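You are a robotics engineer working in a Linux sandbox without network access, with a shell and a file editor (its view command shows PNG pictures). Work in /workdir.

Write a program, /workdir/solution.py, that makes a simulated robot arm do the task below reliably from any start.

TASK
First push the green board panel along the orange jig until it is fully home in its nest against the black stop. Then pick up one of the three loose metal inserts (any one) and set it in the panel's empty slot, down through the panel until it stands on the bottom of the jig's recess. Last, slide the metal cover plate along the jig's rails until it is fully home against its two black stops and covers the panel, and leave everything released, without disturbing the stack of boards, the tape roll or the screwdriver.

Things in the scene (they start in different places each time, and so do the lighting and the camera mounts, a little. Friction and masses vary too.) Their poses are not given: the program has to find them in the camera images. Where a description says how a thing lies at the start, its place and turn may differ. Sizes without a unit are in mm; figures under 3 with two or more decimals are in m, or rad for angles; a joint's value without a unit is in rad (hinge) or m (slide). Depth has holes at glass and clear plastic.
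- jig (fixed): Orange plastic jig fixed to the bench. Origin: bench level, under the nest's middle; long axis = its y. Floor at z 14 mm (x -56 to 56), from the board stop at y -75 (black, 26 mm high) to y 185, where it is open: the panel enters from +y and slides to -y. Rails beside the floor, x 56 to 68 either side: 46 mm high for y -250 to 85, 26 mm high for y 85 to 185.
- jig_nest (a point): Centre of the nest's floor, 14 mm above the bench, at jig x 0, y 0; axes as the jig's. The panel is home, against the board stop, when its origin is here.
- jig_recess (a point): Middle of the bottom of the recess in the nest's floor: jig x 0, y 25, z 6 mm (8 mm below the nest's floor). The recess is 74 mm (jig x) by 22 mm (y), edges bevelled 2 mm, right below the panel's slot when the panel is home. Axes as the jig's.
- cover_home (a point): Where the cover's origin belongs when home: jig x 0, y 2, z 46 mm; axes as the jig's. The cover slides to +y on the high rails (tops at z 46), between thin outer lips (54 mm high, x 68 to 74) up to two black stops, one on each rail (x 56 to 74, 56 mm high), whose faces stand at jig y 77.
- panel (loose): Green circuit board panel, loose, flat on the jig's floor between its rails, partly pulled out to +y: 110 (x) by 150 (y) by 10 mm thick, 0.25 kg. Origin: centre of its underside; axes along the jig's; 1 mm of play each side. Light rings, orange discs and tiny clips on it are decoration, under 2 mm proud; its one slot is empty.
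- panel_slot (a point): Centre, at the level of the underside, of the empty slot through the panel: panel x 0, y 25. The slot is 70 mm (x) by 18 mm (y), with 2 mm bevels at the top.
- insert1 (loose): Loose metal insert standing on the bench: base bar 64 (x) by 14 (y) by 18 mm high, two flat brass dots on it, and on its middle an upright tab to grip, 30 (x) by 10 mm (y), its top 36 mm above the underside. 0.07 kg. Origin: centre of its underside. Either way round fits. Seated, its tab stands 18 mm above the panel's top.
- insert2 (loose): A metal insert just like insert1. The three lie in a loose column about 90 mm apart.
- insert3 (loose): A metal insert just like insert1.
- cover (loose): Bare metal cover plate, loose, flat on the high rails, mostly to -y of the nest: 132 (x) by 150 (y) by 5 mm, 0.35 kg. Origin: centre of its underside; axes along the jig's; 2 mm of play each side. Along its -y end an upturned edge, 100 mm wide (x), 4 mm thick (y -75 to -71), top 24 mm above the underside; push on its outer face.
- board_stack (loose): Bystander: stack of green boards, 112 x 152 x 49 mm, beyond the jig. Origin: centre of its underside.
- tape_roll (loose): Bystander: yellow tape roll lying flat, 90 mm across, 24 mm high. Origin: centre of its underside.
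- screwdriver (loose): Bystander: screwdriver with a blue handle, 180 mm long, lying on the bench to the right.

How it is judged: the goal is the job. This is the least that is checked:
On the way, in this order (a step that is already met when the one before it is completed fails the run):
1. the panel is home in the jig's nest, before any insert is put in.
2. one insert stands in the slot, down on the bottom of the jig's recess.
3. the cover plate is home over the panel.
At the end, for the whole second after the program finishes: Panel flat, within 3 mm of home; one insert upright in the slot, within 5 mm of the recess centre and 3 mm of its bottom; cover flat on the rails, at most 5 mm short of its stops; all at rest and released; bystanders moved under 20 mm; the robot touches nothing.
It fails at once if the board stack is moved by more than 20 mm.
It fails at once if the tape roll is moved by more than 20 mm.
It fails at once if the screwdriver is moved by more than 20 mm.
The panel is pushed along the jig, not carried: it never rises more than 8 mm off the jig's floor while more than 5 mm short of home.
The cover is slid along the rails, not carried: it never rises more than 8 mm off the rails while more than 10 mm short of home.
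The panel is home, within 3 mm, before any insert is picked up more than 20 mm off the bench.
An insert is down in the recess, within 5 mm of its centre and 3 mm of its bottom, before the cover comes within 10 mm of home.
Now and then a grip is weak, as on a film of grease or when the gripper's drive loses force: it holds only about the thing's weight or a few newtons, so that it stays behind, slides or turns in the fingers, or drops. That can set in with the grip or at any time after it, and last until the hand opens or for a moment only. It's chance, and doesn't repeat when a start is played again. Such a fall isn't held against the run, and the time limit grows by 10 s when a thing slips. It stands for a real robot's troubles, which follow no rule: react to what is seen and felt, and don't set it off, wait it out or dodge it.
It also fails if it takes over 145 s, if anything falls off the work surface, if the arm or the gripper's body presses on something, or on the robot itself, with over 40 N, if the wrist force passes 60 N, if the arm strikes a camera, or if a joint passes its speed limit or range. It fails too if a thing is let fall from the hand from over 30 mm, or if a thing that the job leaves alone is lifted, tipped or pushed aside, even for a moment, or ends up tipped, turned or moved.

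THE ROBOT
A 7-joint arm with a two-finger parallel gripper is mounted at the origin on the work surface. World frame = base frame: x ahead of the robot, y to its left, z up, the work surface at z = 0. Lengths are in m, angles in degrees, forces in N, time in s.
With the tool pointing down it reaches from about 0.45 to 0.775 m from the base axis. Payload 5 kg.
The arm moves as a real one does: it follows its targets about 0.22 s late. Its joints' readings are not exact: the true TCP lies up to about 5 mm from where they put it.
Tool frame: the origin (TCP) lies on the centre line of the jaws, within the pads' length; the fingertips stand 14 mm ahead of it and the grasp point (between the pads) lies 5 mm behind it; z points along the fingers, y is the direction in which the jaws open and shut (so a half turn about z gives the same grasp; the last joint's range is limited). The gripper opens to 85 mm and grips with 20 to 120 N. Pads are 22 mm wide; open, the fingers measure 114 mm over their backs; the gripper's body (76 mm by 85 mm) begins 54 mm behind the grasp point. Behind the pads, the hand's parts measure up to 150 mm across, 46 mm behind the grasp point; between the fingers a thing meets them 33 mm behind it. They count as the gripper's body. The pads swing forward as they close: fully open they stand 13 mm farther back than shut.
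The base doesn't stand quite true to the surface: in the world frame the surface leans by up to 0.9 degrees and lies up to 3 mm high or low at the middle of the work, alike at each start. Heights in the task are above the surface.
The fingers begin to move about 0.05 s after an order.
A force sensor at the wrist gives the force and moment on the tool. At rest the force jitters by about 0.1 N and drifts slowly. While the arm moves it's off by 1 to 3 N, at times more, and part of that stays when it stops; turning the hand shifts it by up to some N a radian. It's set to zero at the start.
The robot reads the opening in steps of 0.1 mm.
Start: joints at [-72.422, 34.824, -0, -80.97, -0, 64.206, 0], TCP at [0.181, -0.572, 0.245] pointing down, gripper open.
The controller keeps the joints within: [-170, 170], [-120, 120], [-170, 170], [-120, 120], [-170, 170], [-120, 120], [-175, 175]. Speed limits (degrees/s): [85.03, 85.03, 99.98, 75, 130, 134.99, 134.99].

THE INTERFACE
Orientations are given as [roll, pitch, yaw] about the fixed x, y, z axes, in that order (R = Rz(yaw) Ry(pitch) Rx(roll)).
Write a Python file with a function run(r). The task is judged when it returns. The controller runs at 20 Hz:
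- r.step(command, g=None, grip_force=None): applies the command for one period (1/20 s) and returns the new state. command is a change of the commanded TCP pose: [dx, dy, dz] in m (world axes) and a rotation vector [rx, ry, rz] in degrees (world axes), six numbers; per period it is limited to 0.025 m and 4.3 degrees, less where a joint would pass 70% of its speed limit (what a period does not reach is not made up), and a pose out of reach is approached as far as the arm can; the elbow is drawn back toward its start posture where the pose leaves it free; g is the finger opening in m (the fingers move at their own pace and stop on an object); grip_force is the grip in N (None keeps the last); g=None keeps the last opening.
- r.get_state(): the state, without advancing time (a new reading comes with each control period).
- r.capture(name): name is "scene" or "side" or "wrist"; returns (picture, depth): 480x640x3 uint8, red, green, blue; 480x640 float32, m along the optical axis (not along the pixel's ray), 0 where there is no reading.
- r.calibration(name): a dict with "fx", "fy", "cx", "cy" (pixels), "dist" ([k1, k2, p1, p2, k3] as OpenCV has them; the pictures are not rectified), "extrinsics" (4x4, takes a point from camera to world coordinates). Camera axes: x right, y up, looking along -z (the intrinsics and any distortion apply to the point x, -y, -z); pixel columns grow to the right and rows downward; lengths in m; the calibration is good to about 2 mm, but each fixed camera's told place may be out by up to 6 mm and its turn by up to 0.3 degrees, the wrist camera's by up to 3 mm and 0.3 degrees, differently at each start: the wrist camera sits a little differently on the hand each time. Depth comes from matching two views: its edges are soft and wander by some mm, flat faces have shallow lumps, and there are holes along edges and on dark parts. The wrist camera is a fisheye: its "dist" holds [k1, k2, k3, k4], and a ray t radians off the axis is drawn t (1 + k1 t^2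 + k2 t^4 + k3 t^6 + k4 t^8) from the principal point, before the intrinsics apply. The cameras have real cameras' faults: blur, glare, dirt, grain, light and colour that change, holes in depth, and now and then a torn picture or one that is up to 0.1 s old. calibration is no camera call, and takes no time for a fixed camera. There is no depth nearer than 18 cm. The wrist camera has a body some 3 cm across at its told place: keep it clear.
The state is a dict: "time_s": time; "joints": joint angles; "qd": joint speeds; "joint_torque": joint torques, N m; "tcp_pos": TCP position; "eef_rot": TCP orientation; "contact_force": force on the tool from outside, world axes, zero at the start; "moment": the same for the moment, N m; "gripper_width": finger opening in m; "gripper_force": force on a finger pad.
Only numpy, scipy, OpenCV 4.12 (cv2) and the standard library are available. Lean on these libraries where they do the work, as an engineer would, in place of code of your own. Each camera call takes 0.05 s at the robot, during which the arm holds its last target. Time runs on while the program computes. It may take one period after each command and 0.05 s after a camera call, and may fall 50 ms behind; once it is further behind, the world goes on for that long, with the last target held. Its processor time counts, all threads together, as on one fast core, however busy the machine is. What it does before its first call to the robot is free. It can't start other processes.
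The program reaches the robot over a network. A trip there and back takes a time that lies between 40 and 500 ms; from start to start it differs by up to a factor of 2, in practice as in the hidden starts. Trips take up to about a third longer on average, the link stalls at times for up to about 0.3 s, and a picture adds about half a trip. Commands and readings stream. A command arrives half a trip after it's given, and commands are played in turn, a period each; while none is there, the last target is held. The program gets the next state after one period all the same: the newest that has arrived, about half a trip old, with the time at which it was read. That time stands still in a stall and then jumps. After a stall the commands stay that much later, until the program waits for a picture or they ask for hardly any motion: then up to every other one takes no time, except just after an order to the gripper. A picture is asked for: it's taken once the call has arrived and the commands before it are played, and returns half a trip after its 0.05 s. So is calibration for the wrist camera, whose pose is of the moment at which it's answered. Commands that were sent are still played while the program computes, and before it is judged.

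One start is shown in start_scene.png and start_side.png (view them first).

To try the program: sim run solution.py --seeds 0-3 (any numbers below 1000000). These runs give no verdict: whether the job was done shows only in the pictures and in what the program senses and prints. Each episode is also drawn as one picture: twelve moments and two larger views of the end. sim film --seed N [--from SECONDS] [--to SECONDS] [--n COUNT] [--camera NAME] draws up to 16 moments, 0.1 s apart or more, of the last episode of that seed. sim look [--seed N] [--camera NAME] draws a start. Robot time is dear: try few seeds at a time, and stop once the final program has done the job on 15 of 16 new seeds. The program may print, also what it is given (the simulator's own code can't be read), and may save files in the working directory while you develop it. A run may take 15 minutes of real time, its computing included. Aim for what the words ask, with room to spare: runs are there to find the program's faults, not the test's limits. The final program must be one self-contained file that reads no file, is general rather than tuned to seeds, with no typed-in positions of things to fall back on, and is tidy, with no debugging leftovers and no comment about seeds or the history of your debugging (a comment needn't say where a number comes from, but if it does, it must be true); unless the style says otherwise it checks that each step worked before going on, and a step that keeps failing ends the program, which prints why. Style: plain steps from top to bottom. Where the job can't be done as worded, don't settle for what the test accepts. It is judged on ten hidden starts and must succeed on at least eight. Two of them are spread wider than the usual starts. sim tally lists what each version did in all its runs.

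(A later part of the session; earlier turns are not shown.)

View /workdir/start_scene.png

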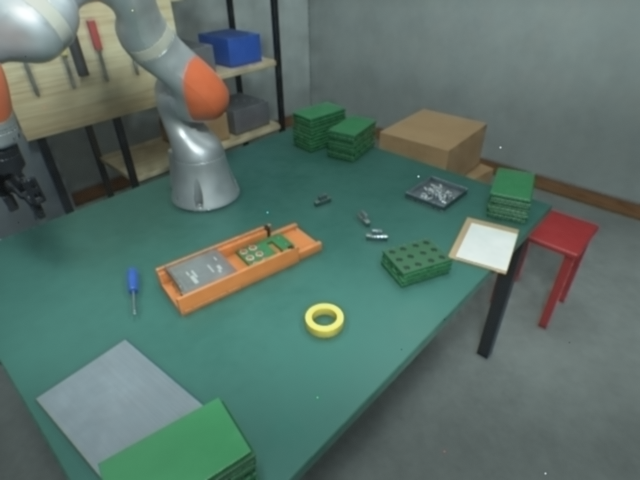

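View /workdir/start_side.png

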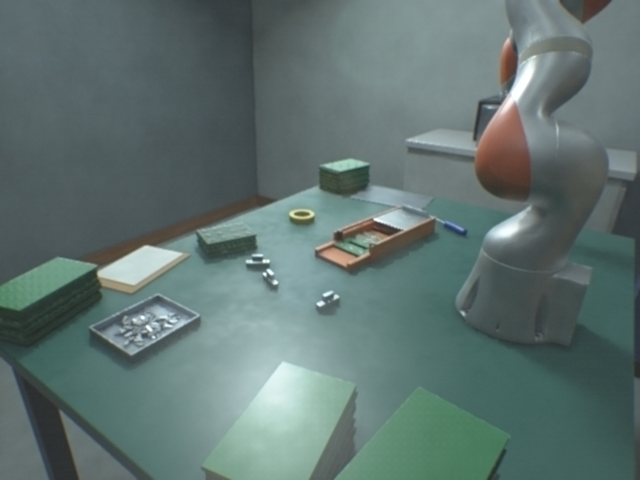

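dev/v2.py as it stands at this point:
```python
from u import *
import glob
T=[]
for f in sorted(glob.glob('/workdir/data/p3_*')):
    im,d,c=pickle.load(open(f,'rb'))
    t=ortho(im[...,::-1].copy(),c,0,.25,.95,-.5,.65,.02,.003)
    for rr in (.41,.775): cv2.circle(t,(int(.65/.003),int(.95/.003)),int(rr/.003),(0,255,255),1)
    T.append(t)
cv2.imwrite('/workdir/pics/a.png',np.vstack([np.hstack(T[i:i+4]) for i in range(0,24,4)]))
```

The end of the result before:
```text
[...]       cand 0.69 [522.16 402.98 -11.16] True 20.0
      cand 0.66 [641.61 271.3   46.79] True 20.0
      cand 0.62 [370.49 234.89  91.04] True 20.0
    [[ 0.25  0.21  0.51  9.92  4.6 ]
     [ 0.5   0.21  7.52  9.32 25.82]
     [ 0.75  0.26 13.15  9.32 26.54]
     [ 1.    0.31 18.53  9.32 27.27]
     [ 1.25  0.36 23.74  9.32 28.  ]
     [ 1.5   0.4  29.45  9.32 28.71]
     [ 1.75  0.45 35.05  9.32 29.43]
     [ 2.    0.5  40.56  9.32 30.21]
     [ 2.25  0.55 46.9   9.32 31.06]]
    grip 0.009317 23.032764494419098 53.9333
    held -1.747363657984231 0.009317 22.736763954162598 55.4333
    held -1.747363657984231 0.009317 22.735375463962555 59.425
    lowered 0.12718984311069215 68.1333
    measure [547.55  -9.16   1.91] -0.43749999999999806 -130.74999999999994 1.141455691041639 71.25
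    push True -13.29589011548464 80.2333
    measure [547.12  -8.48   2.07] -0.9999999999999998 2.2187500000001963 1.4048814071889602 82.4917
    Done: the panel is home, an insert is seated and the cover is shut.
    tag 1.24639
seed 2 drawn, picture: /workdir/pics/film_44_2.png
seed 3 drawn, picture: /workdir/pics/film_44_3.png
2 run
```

```bash
cd /workdir/dev; cat > load.py <<'E'
import sys,pickle,numpy as np
np.set_printoptions(precision=2,suppress=True,linewidth=170)
def ld(tag): return pickle.load(open('/workdir/data/r_%s.pkl'%tag,'rb'))
def show(tag,t0,t1,k=1):
    for c,g,s in ld(tag)[0][::k]:
        if t0<s['time_s']<t1: print('%.2f'%s['time_s'],np.array(c[:3])*1e3,g,s['tcp_pos']*1e3,s['contact_force'],'%.1f %.1f'%(s['gripper_width']*1e3,s['gripper_force']))
if __name__=='__main__': show(sys.argv[1],*map(float,sys.argv[2:4]),int(sys.argv[4]))
E
python3 load.py 1.24716 34.6 39 3; echo; python3 load.py 1.24639 73.5 81.2 3; echo;  python3 load.py 1.24716 25.5 33 3; sim film --seed 3 --from 74 --to 80 --n 4 --camera side
```

```text
35.44 [0. 0. 0.] None [555.66  56.7  150.77] [-0.07  0.15 -0.2 ] 84.9 0.0
35.58 [0. 0. 0.] None [555.66  56.7  150.77] [-0.07  0.31 -0.21] 84.9 0.0
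35.75 [ 0.81  3.79 -4.49] None [555.66  56.7  150.77] [-0.13  0.17 -0.19] 84.9 0.0
35.90 [ 0.95  5.07 -5.93] None [555.66  56.7  150.77] [-0.05  0.16 -0.24] 84.9 0.0
36.05 [ 0.43  2.63 -3.04] None [555.67  56.71 150.77] [-0.05  0.06 -0.24] 84.5 0.0
36.20 [0. 0. 0.] None [556.1   58.23 148.96] [-0.06 -0.44  0.71] 64.6 0.0
36.33 [0. 0. 0.] None [557.54  64.51 141.54] [-0.44 -0.03  0.91] 46.1 0.0
36.49 [0. 0. 0.] None [560.13  78.   125.75] [-0.48  0.29 -0.44] 19.7 0.0
36.64 [0. 0. 0.] None [561.51  86.88 115.41] [-0.05  0.59 -0.65] 0.1 0.0
36.80 [0. 0. 0.] None [562.03  89.94 111.82] [ 0.25  0.45 -0.35] 0.0 0.0
36.94 [0. 0. 0.] None [562.16  90.64 111.01] [ 0.25  0.12 -0.06] 0.0 0.0
37.09 [ 0.01 -0.01 -4.27] None [562.2   90.83 110.79] [ 0.25  0.12 -0.01] 0.0 0.0
37.25 [ 0.01 -0.01 -7.14] None [562.21  90.88 110.73] [0.14 0.12 0.02] 0.0 0.0
37.40 [ 0.01 -0.01 -7.55] None [562.22  90.88 110.72] [0.11 0.41 0.1 ] 0.0 0.0
37.55 [ 0.01 -0.01 -5.5 ] None [562.3   90.9  109.07] [-0.21  0.23  1.05] 0.0 0.0
37.59 [ 0.   -0.   -0.98] None [562.34  90.9  107.38] [ 0.25 -0.35  1.32] 0.0 0.0
37.84 [0. 0. 0.] None [562.5   90.86  82.93] [0.55 0.16 0.89] 0.0 0.0
38.00 [0. 0. 0.] None [562.35  90.81  63.53] [ 0.14 -0.01 -0.25] 0.0 0.0
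38.14 [0. 0. 0.] None [562.42  90.79  54.1 ] [0.09 0.33 0.3 ] 0.0 0.0

73.59 [0. 0. 0.] None [ 560.21 -191.78  117.08] [-0.47 -1.27  0.03] 0.0 0.0
73.73 [0. 0. 0.] None [ 556.85 -215.15  113.41] [-0.31 -1.37 -0.99] 0.0 0.0
73.88 [0. 0. 0.] None [ 555.25 -224.64  111.91] [-0.43 -0.82 -0.48] 0.0 0.0
74.04 [0. 0. 0.] None [ 554.82 -227.22  111.5 ] [-0.51 -0.29 -0.49] 0.0 0.0
74.18 [ 0.   -0.   -1.17] None [ 554.72 -227.78  111.42] [-0.28  0.07 -0.25] 0.0 0.0
74.33 [ 0.01 -0.02 -5.69] None [ 554.7  -227.93  111.4 ] [-0.23 -0.   -0.41] 0.0 0.0
74.49 [ 0.01 -0.02 -5.69] None [ 554.69 -227.97  111.39] [-0.19  0.06 -0.31] 0.0 0.0
74.64 [ 0.   -0.   -1.17] None [ 554.74 -228.    110.93] [ 0.06 -0.11  0.31] 0.0 0.0
74.78 [0. 0. 0.] None [ 554.84 -228.05  105.58] [-0.29 -0.29  0.08] 0.0 0.0
74.94 [0. 0. 0.] None [ 554.86 -228.1    90.26] [-0.07 -0.23 -0.58] 0.0 0.0
75.08 [0. 0. 0.] None [ 554.82 -228.18   78.18] [ 0.17 -0.62 -0.45] -0.0 0.2
75.24 [0. 0. 0.] None [ 554.72 -228.15   71.52] [-0.14 -0.74  0.18] -0.0 0.4
75.39 [0. 0. 0.] None [ 554.76 -228.2    70.06] [ 0.06 -1.13  0.99] -0.0 0.6
75.53 [-0.07  2.   -0.01] None [ 554.78 -228.2    69.71] [-0.2  -1.06  0.95] -0.0 0.6
75.67 [-0.07  2.   -0.01] None [ 554.79 -228.21   69.62] [-0.22 -1.11  1.17] -0.0 0.6
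75.84 [-0.07  2.   -0.01] None [ 554.79 -228.21   69.59] [-0.39 -1.24  1.09] -0.0 0.6
75.97 [-0.02  0.46 -0.  ] None [ 554.76 -227.25   69.59] [-0.36 -1.93  1.14] -0.0 0.6
76.11 [-0.06  1.69 -0.  ] None [ 554.64 -223.49   69.57] [-0.36 -1.26  1.21] -0.0 0.6
76.27 [-0.05  1.56 -0.  ] None [ 554.46 -217.71   69.55] [ 0.38 -1.35  1.03] -0.0 0.5
76.42 [-0.07  2.   -0.01] None [ 554.27 -211.99   69.53] [-0.54 -0.57  0.6 ] -0.0 0.5
76.59 [-0.06  1.83 -0.01] None [ 554.1  -207.49   69.51] [-0.31 -0.71  0.4 ] -0.0 0.5
76.71 [-0.06  1.94 -0.01] None [ 554.   -204.46   69.5 ] [ 0.01 -1.06  0.54] -0.0 0.5
76.88 [-0.07  2.   -0.01] None [ 553.81 -198.69   69.48] [-0.49 -0.99  0.02] -0.0 0.5
77.04 [-0.06  1.79 -0.01] None [ 553.62 -193.04   69.46] [-0.37 -0.74  0.25] -0.0 0.5
77.17 [-0.05  1.49 -0.  ] None [ 553.48 -189.     69.44] [-0.4  -0.98 -0.27] -0.0 0.4
77.31 [-0.06  1.75 -0.  ] None [ 553.35 -185.38   69.43] [ 0.01 -1.26 -0.11] -0.0 0.5
77.49 [-0.07  2.   -0.01] None [ 553.15 -179.25   69.41] [-0.4  -1.08 -0.08] -0.0 0.4
77.62 [-0.07  2.   -0.01] None [ 553.   -174.87   69.39] [-0.47 -1.09 -0.15] -0.0 0.4
77.79 [-0.05  1.51 -0.  ] None [ 552.82 -169.76   69.37] [-0.14 -0.68 -0.34] -0.0 0.4
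77.93 [-0.06  1.89 -0.01] None [ 552.68 -165.66   69.36] [-0.69 -1.22 -0.47] -0.0 0.4
78.08 [-0.05  1.61 -0.  ] None [ 552.53 -161.04   69.34] [-0.07 -0.85 -0.63] -0.0 0.4
78.24 [-0.07  2.   -0.01] None [ 552.34 -155.41   69.32] [-0.47 -0.97 -0.91] -0.0 0.4
78.37 [-0.06  1.77 -0.  ] None [ 552.21 -151.45   69.31] [-0.52 -0.71 -0.44] -0.0 0.4
78.53 [-0.07  2.   -0.01] None [ 552.04 -146.62   69.29] [-0.28 -0.8  -1.36] -0.0 0.4
78.69 [-0.06  1.68 -0.  ] None [ 551.87 -141.67   69.27] [-0.4  -1.3  -0.83] -0.0 0.4
78.83 [-0.05  1.44 -0.  ] None [ 551.71 -136.81   69.26] [-0.35 -0.69 -0.68] -0.0 0.3
78.98 [-0.05  1.47 -0.  ] None [ 551.56 -132.2    69.25] [-0.34 -0.81 -0.57] -0.0 0.3
79.12 [-0.04  1.33 -0.  ] None [ 551.4  -127.66   69.23] [-0.19 -0.72 -0.67] -0.0 0.4
79.28 [-0.07  2.   -0.01] None [ 551.25 -122.92   69.22] [-0.16 -0.35 -0.82] -0.0 0.3
79.44 [-0.04  1.35 -0.  ] None [ 551.07 -117.53   69.2 ] [ 0.1  -0.9  -0.75] -0.0 0.3
79.58 [-0.06  1.85 -0.01] None [ 550.92 -113.2    69.19] [-0.2  -0.51 -0.71] -0.0 0.4
79.73 [0. 0. 0.] None [ 550.77 -108.56   69.18] [ 0.01 -0.62 -0.98] -0.0 0.3
79.89 [0. 0. 0.] None [ 550.61 -103.67   69.17] [-0.14 -1.13 -0.86] -0.0 0.3
80.03 [0. 0. 0.] None [550.46 -99.27  69.15] [-0.1  -0.71 -0.86] -0.0 0.3
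80.19 [0. 0. 0.] None [550.34 -95.37  69.2 ] [ -1.14 -18.18   0.06] -0.0 9.1
80.34 [ 0.05 -1.49  0.  ] None [550.33 -95.    69.31] [ -1.24 -28.07   1.3 ] -0.0 14.0
80.49 [ 0.02 -0.62  0.  ] None [550.33 -94.91  69.35] [ -1.25 -30.54   1.84] -0.0 15.3
80.63 [-0.01  0.01  4.69] None [550.31 -95.    69.35] [ -1.16 -30.14   1.77] -0.0 15.1
80.79 [-0.01  0.02  6.2 ] None [550.28 -95.97  69.19] [-1.09 -4.43 -2.01] -0.0 2.2
80.94 [-0.    0.01  3.18] None [550.45 -98.75  69.21] [-0.12 -0.07 -0.13] 0.0 0.0
81.08 [0.22 5.09 2.16] None [ 550.41 -100.65   72.11] [-0.87 -0.02 -0.65] 0.0 0.0

25.54 [0. 0. 0.] None [579.5  183.24  29.62] [-4.12 -1.29 13.86] 0.0 6.7
25.70 [0. 0. 0.] None [579.46 183.22  30.22] [-0.23 -0.06  0.23] 0.0 0.0
25.85 [0. 0. 0.] None [579.48 183.23  32.26] [0.06 0.07 0.3 ] 0.0 0.0
25.99 [0. 0. 0.] None [579.48 183.24  33.28] [ 0.26 -0.06  0.09] 0.0 0.0
26.15 [-0.37 -1.97  0.  ] None [579.47 183.24  33.6 ] [ 0.3   0.09 -0.  ] 0.0 0.0
26.27 [-0.37 -1.97  0.  ] None [579.47 183.23  33.66] [0.17 0.06 0.01] 0.0 0.0
26.44 [-0.37 -1.97  0.  ] None [579.47 183.24  33.69] [0.21 0.01 0.12] 0.0 0.0
26.58 [-0.03 -0.14  0.  ] None [579.38 182.74  33.69] [ 0.08  0.08 -0.18] 0.0 0.0
26.74 [-0.25 -1.33  0.  ] None [578.65 178.89  33.7 ] [-0.01 -0.1   0.05] 0.0 0.0
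26.89 [-0.27 -1.43  0.  ] None [577.68 173.6   33.71] [ 0.22  0.49 -0.23] -0.0 0.2
27.02 [-0.37 -1.97  0.  ] None [576.75 168.52  33.72] [-0.01  0.41 -0.78] -0.0 0.3
27.16 [-0.35 -1.86  0.  ] None [576.11 164.9   33.76] [0.4  1.09 0.6 ] -0.0 0.4
27.33 [-0.24 -1.27  0.  ] None [575.32 160.79  33.77] [-0.2   1.08  0.67] -0.0 0.4
27.49 [-0.18 -0.99  0.  ] None [574.42 155.97  33.78] [0.57 1.01 0.69] -0.0 0.5
27.64 [-0.36 -1.95  0.  ] None [573.51 150.92  33.79] [0.27 1.09 0.94] -0.0 0.5
27.80 [-0.22 -1.16  0.  ] None [572.64 146.31  33.8 ] [0.44 0.89 0.97] -0.0 0.5
27.93 [-0.16 -0.86  0.  ] None [572.02 143.02  33.8 ] [0.08 1.12 0.68] -0.0 0.4
28.07 [-0.22 -1.16  0.  ] None [571.31 139.23  33.81] [0.33 1.06 1.03] -0.0 0.4
28.25 [-0.31 -1.66  0.  ] None [570.17 133.07  33.82] [0.42 0.56 0.84] -0.0 0.4
28.36 [0. 0. 0.] None [569.54 129.65  33.82] [0.15 0.89 1.17] -0.0 0.4
28.55 [0. 0. 0.] None [568.56 124.45  33.83] [0.26 1.04 1.15] -0.0 0.4
28.68 [0. 0. 0.] None [567.96 121.24  33.84] [0.69 0.66 1.16] -0.0 0.4
28.85 [0. 0. 0.] None [567.28 117.53  33.84] [0.34 0.93 1.33] -0.0 0.4
28.99 [0. 0. 0.] None [567.07 116.45  33.84] [0.32 1.18 1.15] -0.0 0.4
29.11 [0. 0. 0.] None [567.01 116.17  33.85] [0.29 1.07 0.95] -0.0 0.4
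29.27 [-0.03 -0.15  0.  ] None [566.99 116.07  33.84] [0.31 1.03 0.83] -0.0 0.4
29.44 [-0.03 -0.15  0.  ] None [566.98 116.06  33.84] [0.1  1.   1.24] -0.0 0.4
29.59 [-0.03 -0.15  0.  ] None [566.97 116.04  33.84] [0.11 1.01 1.25] -0.0 0.4
29.73 [-0.   -0.02  0.  ] None [566.97 115.96  33.84] [0.03 1.06 0.99] -0.0 0.4
29.90 [-0.02 -0.11  0.  ] None [566.91 115.64  33.84] [-0.04  0.95  0.92] -0.0 0.4
30.05 [-0.02 -0.13  0.  ] None [566.84 115.25  33.84] [0.13 0.85 1.23] -0.0 0.4
30.18 [-0.02 -0.11  0.  ] None [566.77 114.92  33.85] [0.06 1.14 0.98] -0.0 0.4
30.33 [-0.01 -0.08  0.  ] None [566.72 114.65  33.84] [0.   0.88 1.13] -0.0 0.4
30.47 [-0.02 -0.13  0.  ] None [566.68 114.4   33.85] [0.05 0.96 1.09] -0.0 0.4
30.64 [-0.03 -0.15  0.  ] None [566.6  114.    33.84] [0.05 0.9  1.01] -0.0 0.4
30.78 [-0.02 -0.1   0.  ] None [566.54 113.67  33.85] [-0.05  1.    0.91] -0.0 0.4
30.94 [-0.02 -0.1   0.  ] None [566.48 113.36  33.85] [0.15 0.92 1.08] -0.0 0.4
31.08 [-0.02 -0.1   0.  ] None [566.43 113.1   33.85] [0.23 0.97 0.92] -0.0 0.4
31.24 [-0.03 -0.15  0.  ] None [566.37 112.74  33.85] [0.16 0.83 1.06] -0.0 0.4
31.38 [-0.02 -0.11  0.  ] None [566.31 112.43  33.85] [0.25 1.   1.09] -0.0 0.4
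31.55 [-0.01 -0.07  0.  ] None [566.24 112.07  33.85] [0.1  1.22 0.68] -0.0 0.4
31.70 [-0.01 -0.06  0.  ] None [566.19 111.78  33.85] [0.19 1.22 1.05] -0.0 0.5
31.85 [-0.02 -0.13  0.  ] None [566.13 111.45  33.85] [0.35 1.35 0.77] -0.0 0.4
31.98 [-0.01 -0.03  0.  ] None [566.07 111.32  33.85] [0.05 3.48 0.42] -0.0 1.5
32.14 [-0.01 -0.03  0.  ] None [566.   111.19  33.85] [ 0.2   6.38 -0.09] -0.0 3.0
32.30 [ 0.28  1.46 -0.  ] None [565.97 111.09  33.86] [ 0.62  9.11 -1.2 ] -0.0 4.3
32.45 [ 0.11  0.61 -0.  ] None [565.95 110.99  33.87] [ 0.91 11.68 -1.3 ] -0.0 5.6
32.58 [-0.01  0.01  4.26] None [565.94 110.94  33.89] [ 0.97 12.91 -1.4 ] -0.0 6.3
32.71 [-0.01  0.01  7.13] None [565.94 111.24  33.86] [-0.23  7.11 -0.44] -0.0 3.4
32.89 [-0.01  0.01  7.54] None [566.53 113.74  33.81] [-0.33  0.34 -0.16] 0.0 0.0
picture: /workdir/dev/pics/part_0_3.png
```

```bash
cd /workdir/dev; cat > probe5.py <<'E'

np.set_printoptions(precision=2,suppress=True,linewidth=150)
def run(r):
    j=Job(r);j.survey();j.calibrate();j.touch_jig();a=j.arm
    a.sweep(a.target,CARRY_Z);s=shifted(j.jig,0,j.cover_y-.075-.022);j.hover(s,j.tcp_z(.053),j.yaw)
    a.feel(shifted(j.jig,0,-.073-.018),j.tcp_z(.053),.02,12)
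    for tip in (49,53,57,60,62,64,66,68):
        z=j.tcp_z(tip*MM);y=local(a.pos,j.jig)[1];a.move(shifted(j.jig,0,y-.001),z)
        a.feel(shifted(j.jig,0,-.073),z,.002,4);print(70-tip,(local(a.pos,j.jig)[1]+.073)*1e3,a.force,a.time)
E
cat core2.py job.py probe5.py rec.py > t.py; cd ..; sim run dev/t.py --seeds 4
cd dev; cat > v5.py <<'E'
from load import *
exec(open('core2.py').read());exec(open('job.py').read())
log,caps,cal=ld('1.24639');W=[c for c in caps if c[0]=='wrist'];print(len(W))
rows=[]
for i in (4,5,6,7):
    im,d=W[i][1];dd=cv2.applyColorMap((np.clip((d-.17)/.15,0,1)*255).astype(np.uint8),cv2.COLORMAP_TURBO);dd[d==0]=0
    rows.append(cv2.resize(np.vstack([im[180:290,290:380,::-1],dd[180:290,290:380]]),None,fx=5,fy=5,interpolation=cv2.INTER_NEAREST))
cv2.imwrite('/workdir/pics/a.png',np.hstack(rows))
E
python3 v5.py
```

View /workdir/pics/a.png

```text
seed 4: ran (58.66 s, 1.07 s of it while the program computed)
  peaks (forces smoothed over 0.04 s; joint_speed as a share of its limit): {'wrist_N': 14.98, 'joint_speed': 0.45}
  printed:
    cal [-0.24  0.16] [-0.21  0.1 ] 16.7417
    measure [625.2   34.56 -10.56] 47.8125 -125.49999999999991 -3.657865732694809 16.7417
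    touch 1.849503107002052 24.7083
    21 -15.070456320260467 [-1.55 -4.62  0.96] 39.1083
    17 -14.635983604522298 [-0.42 -5.13  0.35] 41.3583
    13 -14.456944213661505 [-0.34 -6.7   0.44] 43.5583
    10 -14.183337956987966 [-0.09 -5.74  0.16] 45.7417
    8 -13.417057076007099 [-0.18 -5.15 -0.58] 48.1917
    6 -12.674356829121214 [ 0.16 -4.44 -0.67] 50.6417
    4 -7.498545289710931 [-0.23 -5.24  0.04] 54.7917
    2 -7.480172783624742 [ 0.11 -5.25 -0.21] 56.85
    tag 1.24396
seed 4 drawn, picture: /workdir/pics/film_45_4.png
1 run
9
```

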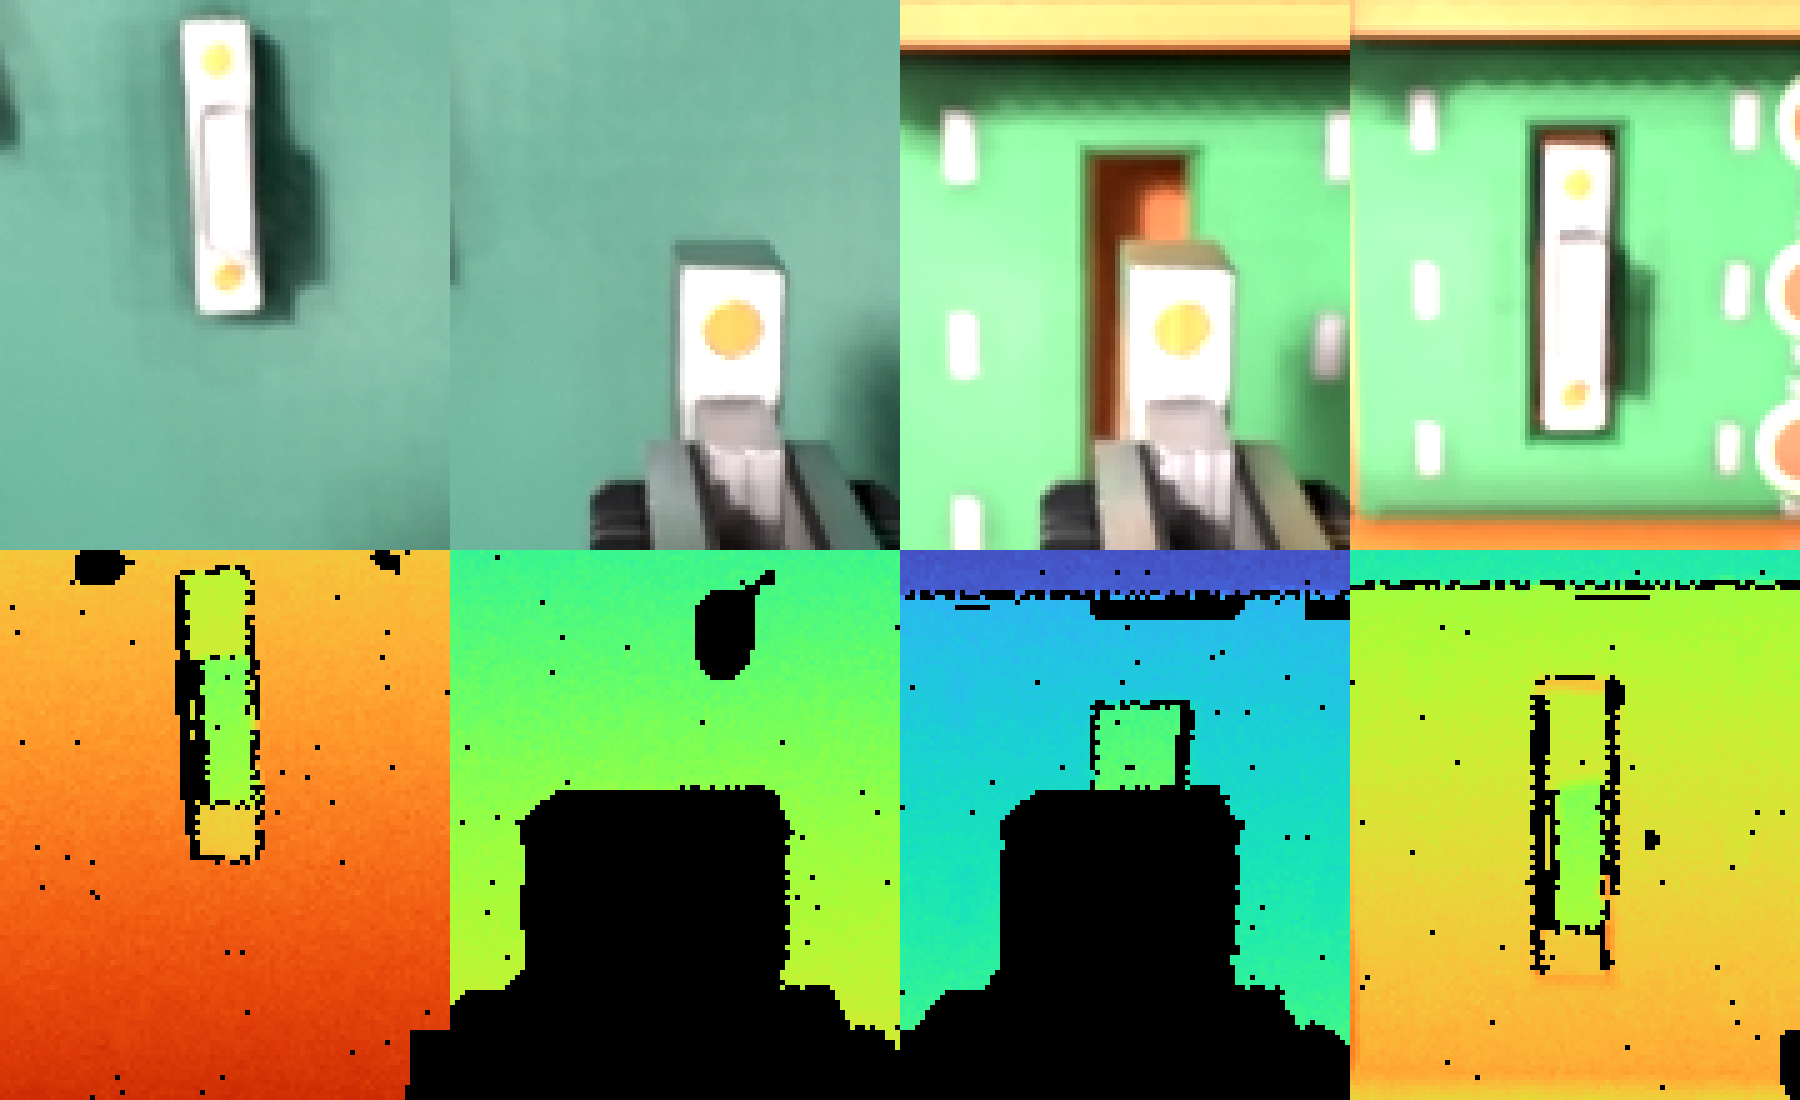

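```bash
cd /workdir/dev; cat > v6.py <<'E'
from load import *
exec(open('core2.py').read());exec(open('job.py').read())
log,caps,cal=ld('1.24639');W=[c for c in caps if c[0]=='wrist']
class R:
    def __init__(s): s.st=log[0][2]
    def get_state(s): return s.st
    def calibration(s,n): return cal[n]
    def capture(s,n): return s.o
r=R();arm=Arm(r);cam=WristCamera(arm);print(cam.mount_pos*1e3)
def view(i):
    r.o=W[i][1];arm.state=W[i][2];arm.resync();return cam.view()
v=view(4);p=fit([v],INSERT,np.array([.522,.403,-.2]));print(p*[1e3,1e3,57.3],arm.pos*1e3,v.eye*1e3,np.degrees(v.normal[:2]))
Q=local(v.points,p)*1e3;z=v.points[:,2]*1e3;m=(abs(Q[:,0])<45)&(abs(Q[:,1])<4)
I=np.zeros((500,1000,3),np.uint8)
for x,zz in zip(Q[m,0],z[m]): cv2.circle(I,(int(500+x*10),int(450-zz*10)),1,(255,255,255))
cv2.polylines(I,[np.array([[180,450],[180,270],[350,270],[350,90],[650,90],[650,270],[820,270],[820,450]])],0,(0,0,255))
cv2.imwrite('/workdir/pics/a.png',I)
for c,g,s in log:
    if 53.8<s['time_s']<53.95: print(local(s['tcp_pos'],p)*1e3,s['eef_rot'])
E
python3 v6.py
```

View /workdir/pics/a.png

```text
[  66.9   -16.69 -129.68]
[522.49 403.22 -11.16] [496.48 409.9  149.55] [565.24 409.06 275.39] [ 0.09 -0.13]
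[-0.32 -0.17] [179.87  -0.11 -11.16]
[-0.32 -0.17] [179.87  -0.11 -11.16]
[-0.32 -0.17] [179.87  -0.11 -11.16]
```

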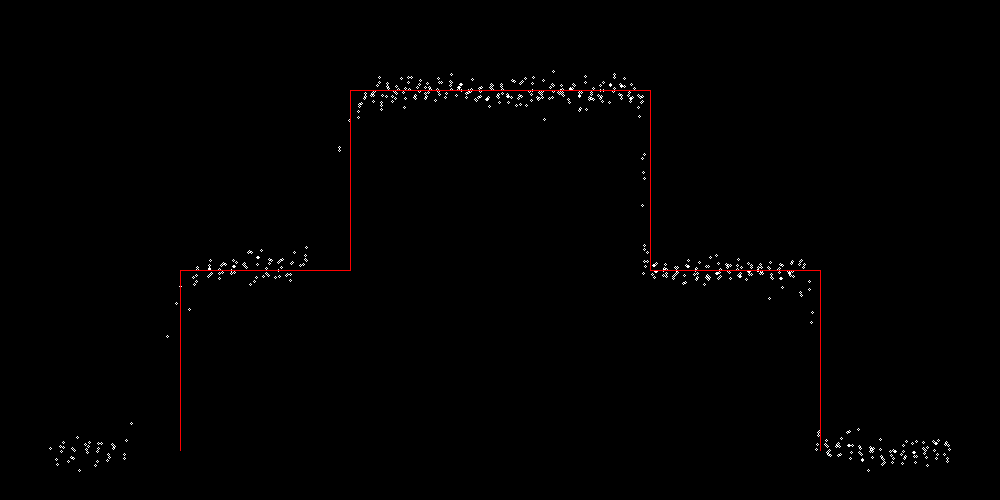

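```bash
cd /workdir/dev; python3 load.py 1.24639 39.5 44 3 | cut -c1-120; python3 load.py 1.24639 52 55 3;  python3 load.py 1.24639 66.5 70 2
python3 - <<'E'
exec(open('v6.py').read().split("v=view(4)")[0])
v=view(4);p0=fit([v],INSERT,np.array([.522,.403,-.2]))
for I in ([(15.5,40,18,[(-32,32,-7,7)]),(33.5,40,36,[(-15,15,-5,5)])],[(13,40,18,[(-32,32,-7,7)]),(31,40,36,[(-15,15,-5,5)])]):
  for ps in ((.002,.0005),(.002,.0003),(.002,.001)): print(local(fit([v],I,p0,passes=ps),p0)*1e3)
E
```

```text
40.58 [ 2.86 -0.7  -4.47] None [496.48 409.91 149.55] [-0.26 -0.04 -0.12] 84.9 0.0
40.73 [ 3.78 -0.99 -5.91] None [496.48 409.91 149.55] [-0.14 -0.02 -0.08] 84.9 0.0
40.88 [ 1.94 -0.54 -3.04] None [496.62 409.92 149.37] [-0.78  0.17  0.46] 76.1 0.0
41.03 [0. 0. 0.] None [499.63 409.29 144.79] [-0.74  0.1   0.66] 54.9 0.0
41.17 [0. 0. 0.] None [506.24 407.63 134.46] [-0.17 -0.16  0.09] 33.0 0.0
41.33 [0. 0. 0.] None [514.7  405.35 121.18] [ 0.23 -0.16 -0.41] 28.0 0.0
41.48 [0. 0. 0.] None [519.84 403.8  112.92] [-0.19 -0.59 -0.59] 28.0 0.0
41.62 [0. 0. 0.] None [521.45 403.4  110.43] [-0.17  0.02 -0.26] 28.0 0.0
41.78 [0. 0. 0.] None [521.89 403.3  109.78] [-0.31  0.02 -0.13] 28.0 0.0
41.93 [ 0.01 -0.01 -4.55] None [522.   403.27 109.65] [-0.61  0.03  0.07] 28.0 0.0
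42.07 [ 0.01 -0.02 -7.4 ] None [522.   403.28 109.61] [-0.35 -0.26 -0.14] 28.0 0.0
42.23 [ 0.01 -0.02 -7.4 ] None [522.01 403.28 109.57] [-0.4   0.02 -0.03] 28.0 0.0
42.37 [ 0.01 -0.01 -4.55] None [522.1  403.33 107.23] [-0.5   0.14  1.09] 28.0 0.0
42.53 [0. 0. 0.] None [522.2  403.36  94.22] [ 0.04 -0.42  1.19] 28.0 0.0
42.65 [0. 0. 0.] None [522.24 403.34  79.42] [-0.7   0.25  0.66] 28.0 0.0
42.82 [0. 0. 0.] None [522.19 403.22  56.96] [ 0.47 -0.59 -1.04] 28.0 0.0
42.98 [0. 0. 0.] None [522.05 403.06  42.54] [-0.26 -0.31 -1.08] 28.0 0.0
43.12 [0. 0. 0.] None [522.07 403.06  38.68] [-0.19 -0.04 -0.37] 28.0 0.0
43.28 [0. 0. 0.] None [522.1  403.07  37.39] [-0.22  0.07  0.21] 28.0 0.0
43.41 [0. 0. 0.] None [522.11 403.08  37.15] [-0.35 -0.2   0.01] 28.0 0.0
43.55 [0. 0. 0.] None [522.11 403.08  37.08] [-0.35  0.05  0.1 ] 28.0 0.0
43.72 [0. 0. 0.] None [522.11 403.08  37.06] [-0.34  0.01 -0.04] 25.5 0.0
43.87 [0. 0. 0.] None [522.16 403.12  37.13] [-0.29  0.09  1.2 ] 9.3 24.2
52.13 [0. 0. 0.] None [522.44 403.34  36.86] [0.49 0.53 3.91] 9.3 25.4
52.27 [0. 0. 0.] None [522.14 403.11  36.92] [-0.08  0.14 -0.78] 9.3 24.8
52.42 [0. 0. 0.] None [522.09 403.06  36.98] [-0.35  0.22 -1.01] 9.3 24.8
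52.57 [0. 0. 0.] None [522.09 403.06  37.01] [-0.29  0.15 -0.91] 9.3 24.8
52.73 [0. 0. 0.] None [522.11 403.08  37.05] [-0.38  0.18 -0.17] 20.0 0.0
52.87 [0. 0. 0.] None [522.11 403.08  37.05] [-0.39 -0.11 -0.15] 20.0 0.0
53.02 [0. 0. 0.] None [522.11 403.08  37.05] [-0.39  0.15 -0.22] 20.0 0.0
53.17 [0. 0. 0.] None [522.11 403.08  37.05] [-0.41  0.03 -0.17] 20.0 0.0
53.33 [0. 0. 0.] None [522.11 403.08  37.05] [-0.3   0.01 -0.11] 20.0 0.0
53.48 [0. 0. 0.] None [522.11 403.08  37.05] [-0.23  0.06 -0.29] 20.0 0.0
53.63 [0. 0. 0.] None [522.15 403.11  37.11] [-0.2  -0.06  1.47] 9.3 23.1
53.78 [0. 0. 0.] None [522.15 403.11  37.11] [-0.34 -0.18  1.35] 9.3 23.0
53.93 [0. 0. 0.] None [522.15 403.11  37.11] [-0.41 -0.21  1.26] 9.3 23.0
54.08 [-0.01  0.01  4.55] None [522.15 403.11  37.11] [-0.3   0.02  1.22] 9.3 23.0
54.23 [-0.01  0.02  7.4 ] None [522.15 403.11  37.11] [-0.36 -0.15  1.19] 9.3 23.0
54.38 [-0.01  0.02  7.4 ] None [522.15 403.11  37.13] [ 0.07  0.07 -0.04] 9.3 22.9
54.52 [-0.01  0.01  4.55] None [522.   403.01  39.75] [-0.4  -0.26 -1.95] 9.3 22.7
54.68 [0. 0. 0.] None [522.02 403.09  52.4 ] [-0.17  0.08 -2.07] 9.3 22.7
54.83 [0. 0. 0.] None [522.13 403.24  70.67] [-0.01 -0.32 -1.31] 9.3 22.7
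54.98 [0. 0. 0.] None [522.21 403.36  90.67] [0.08 0.21 0.02] 9.3 22.7
66.51 [ 0.   -0.   -0.04] None [546.49  16.18  45.42] [-0.41 -0.17 -0.9 ] 9.3 22.7
66.61 [ 0.   -0.   -0.04] None [546.49  16.18  45.35] [-0.4   0.04 -0.67] 9.3 22.7
66.70 [ 0.   -0.   -0.04] None [546.49  16.18  45.27] [-0.54  0.08 -0.86] 9.3 22.7
66.81 [ 0.   -0.   -0.05] None [546.49  16.18  45.17] [-0.64 -0.   -0.83] 9.3 22.7
66.90 [ 0.   -0.   -0.05] None [546.49  16.18  45.09] [-0.28 -0.02 -1.03] 9.3 22.7
67.01 [ 0.   -0.   -0.05] None [546.49  16.18  45.  ] [-0.56 -0.04 -0.75] 9.3 22.7
67.11 [ 0.   -0.   -0.04] None [546.49  16.18  44.92] [-0.54 -0.04 -0.95] 9.3 22.7
67.21 [ 0.   -0.   -0.04] None [546.49  16.18  44.84] [-0.51 -0.19 -0.86] 9.3 22.7
67.31 [ 0.   -0.   -0.04] None [546.49  16.18  44.76] [-0.42 -0.07 -0.65] 9.3 22.7
67.41 [ 0.   -0.   -0.04] None [546.49  16.18  44.67] [-0.47 -0.36 -0.6 ] 9.3 22.7
67.51 [ 0.   -0.   -0.03] None [546.49  16.18  44.58] [-0.39 -0.16 -1.01] 9.3 22.7
67.61 [ 0.   -0.   -0.04] None [546.49  16.18  44.5 ] [-0.35 -0.12 -0.81] 9.3 22.7
67.69 [ 0.   -0.   -0.04] None [546.49  16.18  44.43] [-0.55  0.02 -0.78] 9.3 22.7
67.78 [ 0.   -0.   -0.04] None [546.49  16.18  44.36] [-0.42 -0.1  -0.98] 9.3 22.7
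67.91 [ 0.   -0.   -0.05] None [546.49  16.18  44.25] [-0.46 -0.08 -0.85] 9.3 22.7
68.00 [ 0.   -0.   -0.05] None [546.49  16.18  44.18] [-0.7  -0.06  0.08] 9.3 22.8
68.11 [ 0.   -0.   -0.02] None [546.52  16.18  44.13] [-1.21  0.02  2.08] 9.3 23.1
68.20 [0. 0. 0.] 0.025317 [546.54  16.18  44.1 ] [-1.51 -0.05  4.76] 9.3 23.5
68.29 [0. 0. 0.] None [546.56  16.18  44.09] [-2.08 -0.09  7.2 ] 9.3 23.8
68.39 [0. 0. 0.] None [546.59  16.18  44.07] [-2.76 -0.14 10.11] 9.3 24.2
68.51 [0. 0. 0.] None [546.62  16.18  44.05] [-3.54 -0.06 13.52] 9.3 24.6
68.61 [0. 0. 0.] None [546.57  16.18  43.99] [-0.28  0.11 -0.14] 14.0 0.0
68.70 [0. 0. 0.] None [546.52  16.18  44.04] [-0.45  0.06 -0.26] 25.0 0.0
68.80 [0. 0. 0.] None [546.51  16.18  44.15] [-0.28 -0.06 -0.25] 25.3 0.0
68.91 [0. 0. 0.] None [546.51  16.18  44.2 ] [-0.1   0.2  -0.31] 25.3 0.0
68.97 [0. 0. 0.] None [546.51  16.18  44.21] [-0.29 -0.07 -0.15] 25.3 0.0
69.10 [-0.    0.    1.12] None [546.51  16.18  44.22] [-0.16 -0.12 -0.25] 25.3 0.0
69.20 [-0.01  0.01  4.75] None [546.51  16.18  44.23] [-0.31 -0.16 -0.23] 25.3 0.0
69.28 [-0.01  0.02  6.93] None [546.51  16.18  44.23] [-0.28  0.06 -0.2 ] 25.3 0.0
69.39 [-0.01  0.02  7.65] None [546.51  16.18  44.23] [-0.21  0.1  -0.44] 25.3 0.0
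69.51 [-0.01  0.02  6.93] None [546.5   16.18  44.26] [-0.36  0.1  -0.37] 25.3 0.0
69.61 [-0.01  0.01  4.75] None [546.44  16.18  45.56] [-0.37 -0.04 -0.84] 25.3 0.0
69.67 [-0.    0.    1.12] None [546.4   16.19  48.46] [-0.5  -0.22 -1.16] 25.3 0.0
69.78 [0. 0. 0.] None [546.45  16.22  57.46] [ 0.05 -0.16 -0.91] 25.3 0.0
69.90 [0. 0. 0.] None [546.58  16.26  71.67] [-0.8   0.87 -0.71] 25.3 0.0
[  66.9   -16.69 -129.68]
[-0.02  0.11]
[-0.08  0.09]
[-0.03  0.19]
[-0.05  0.04]
[-0.1  -0.01]
[-0.06  0.14]
```

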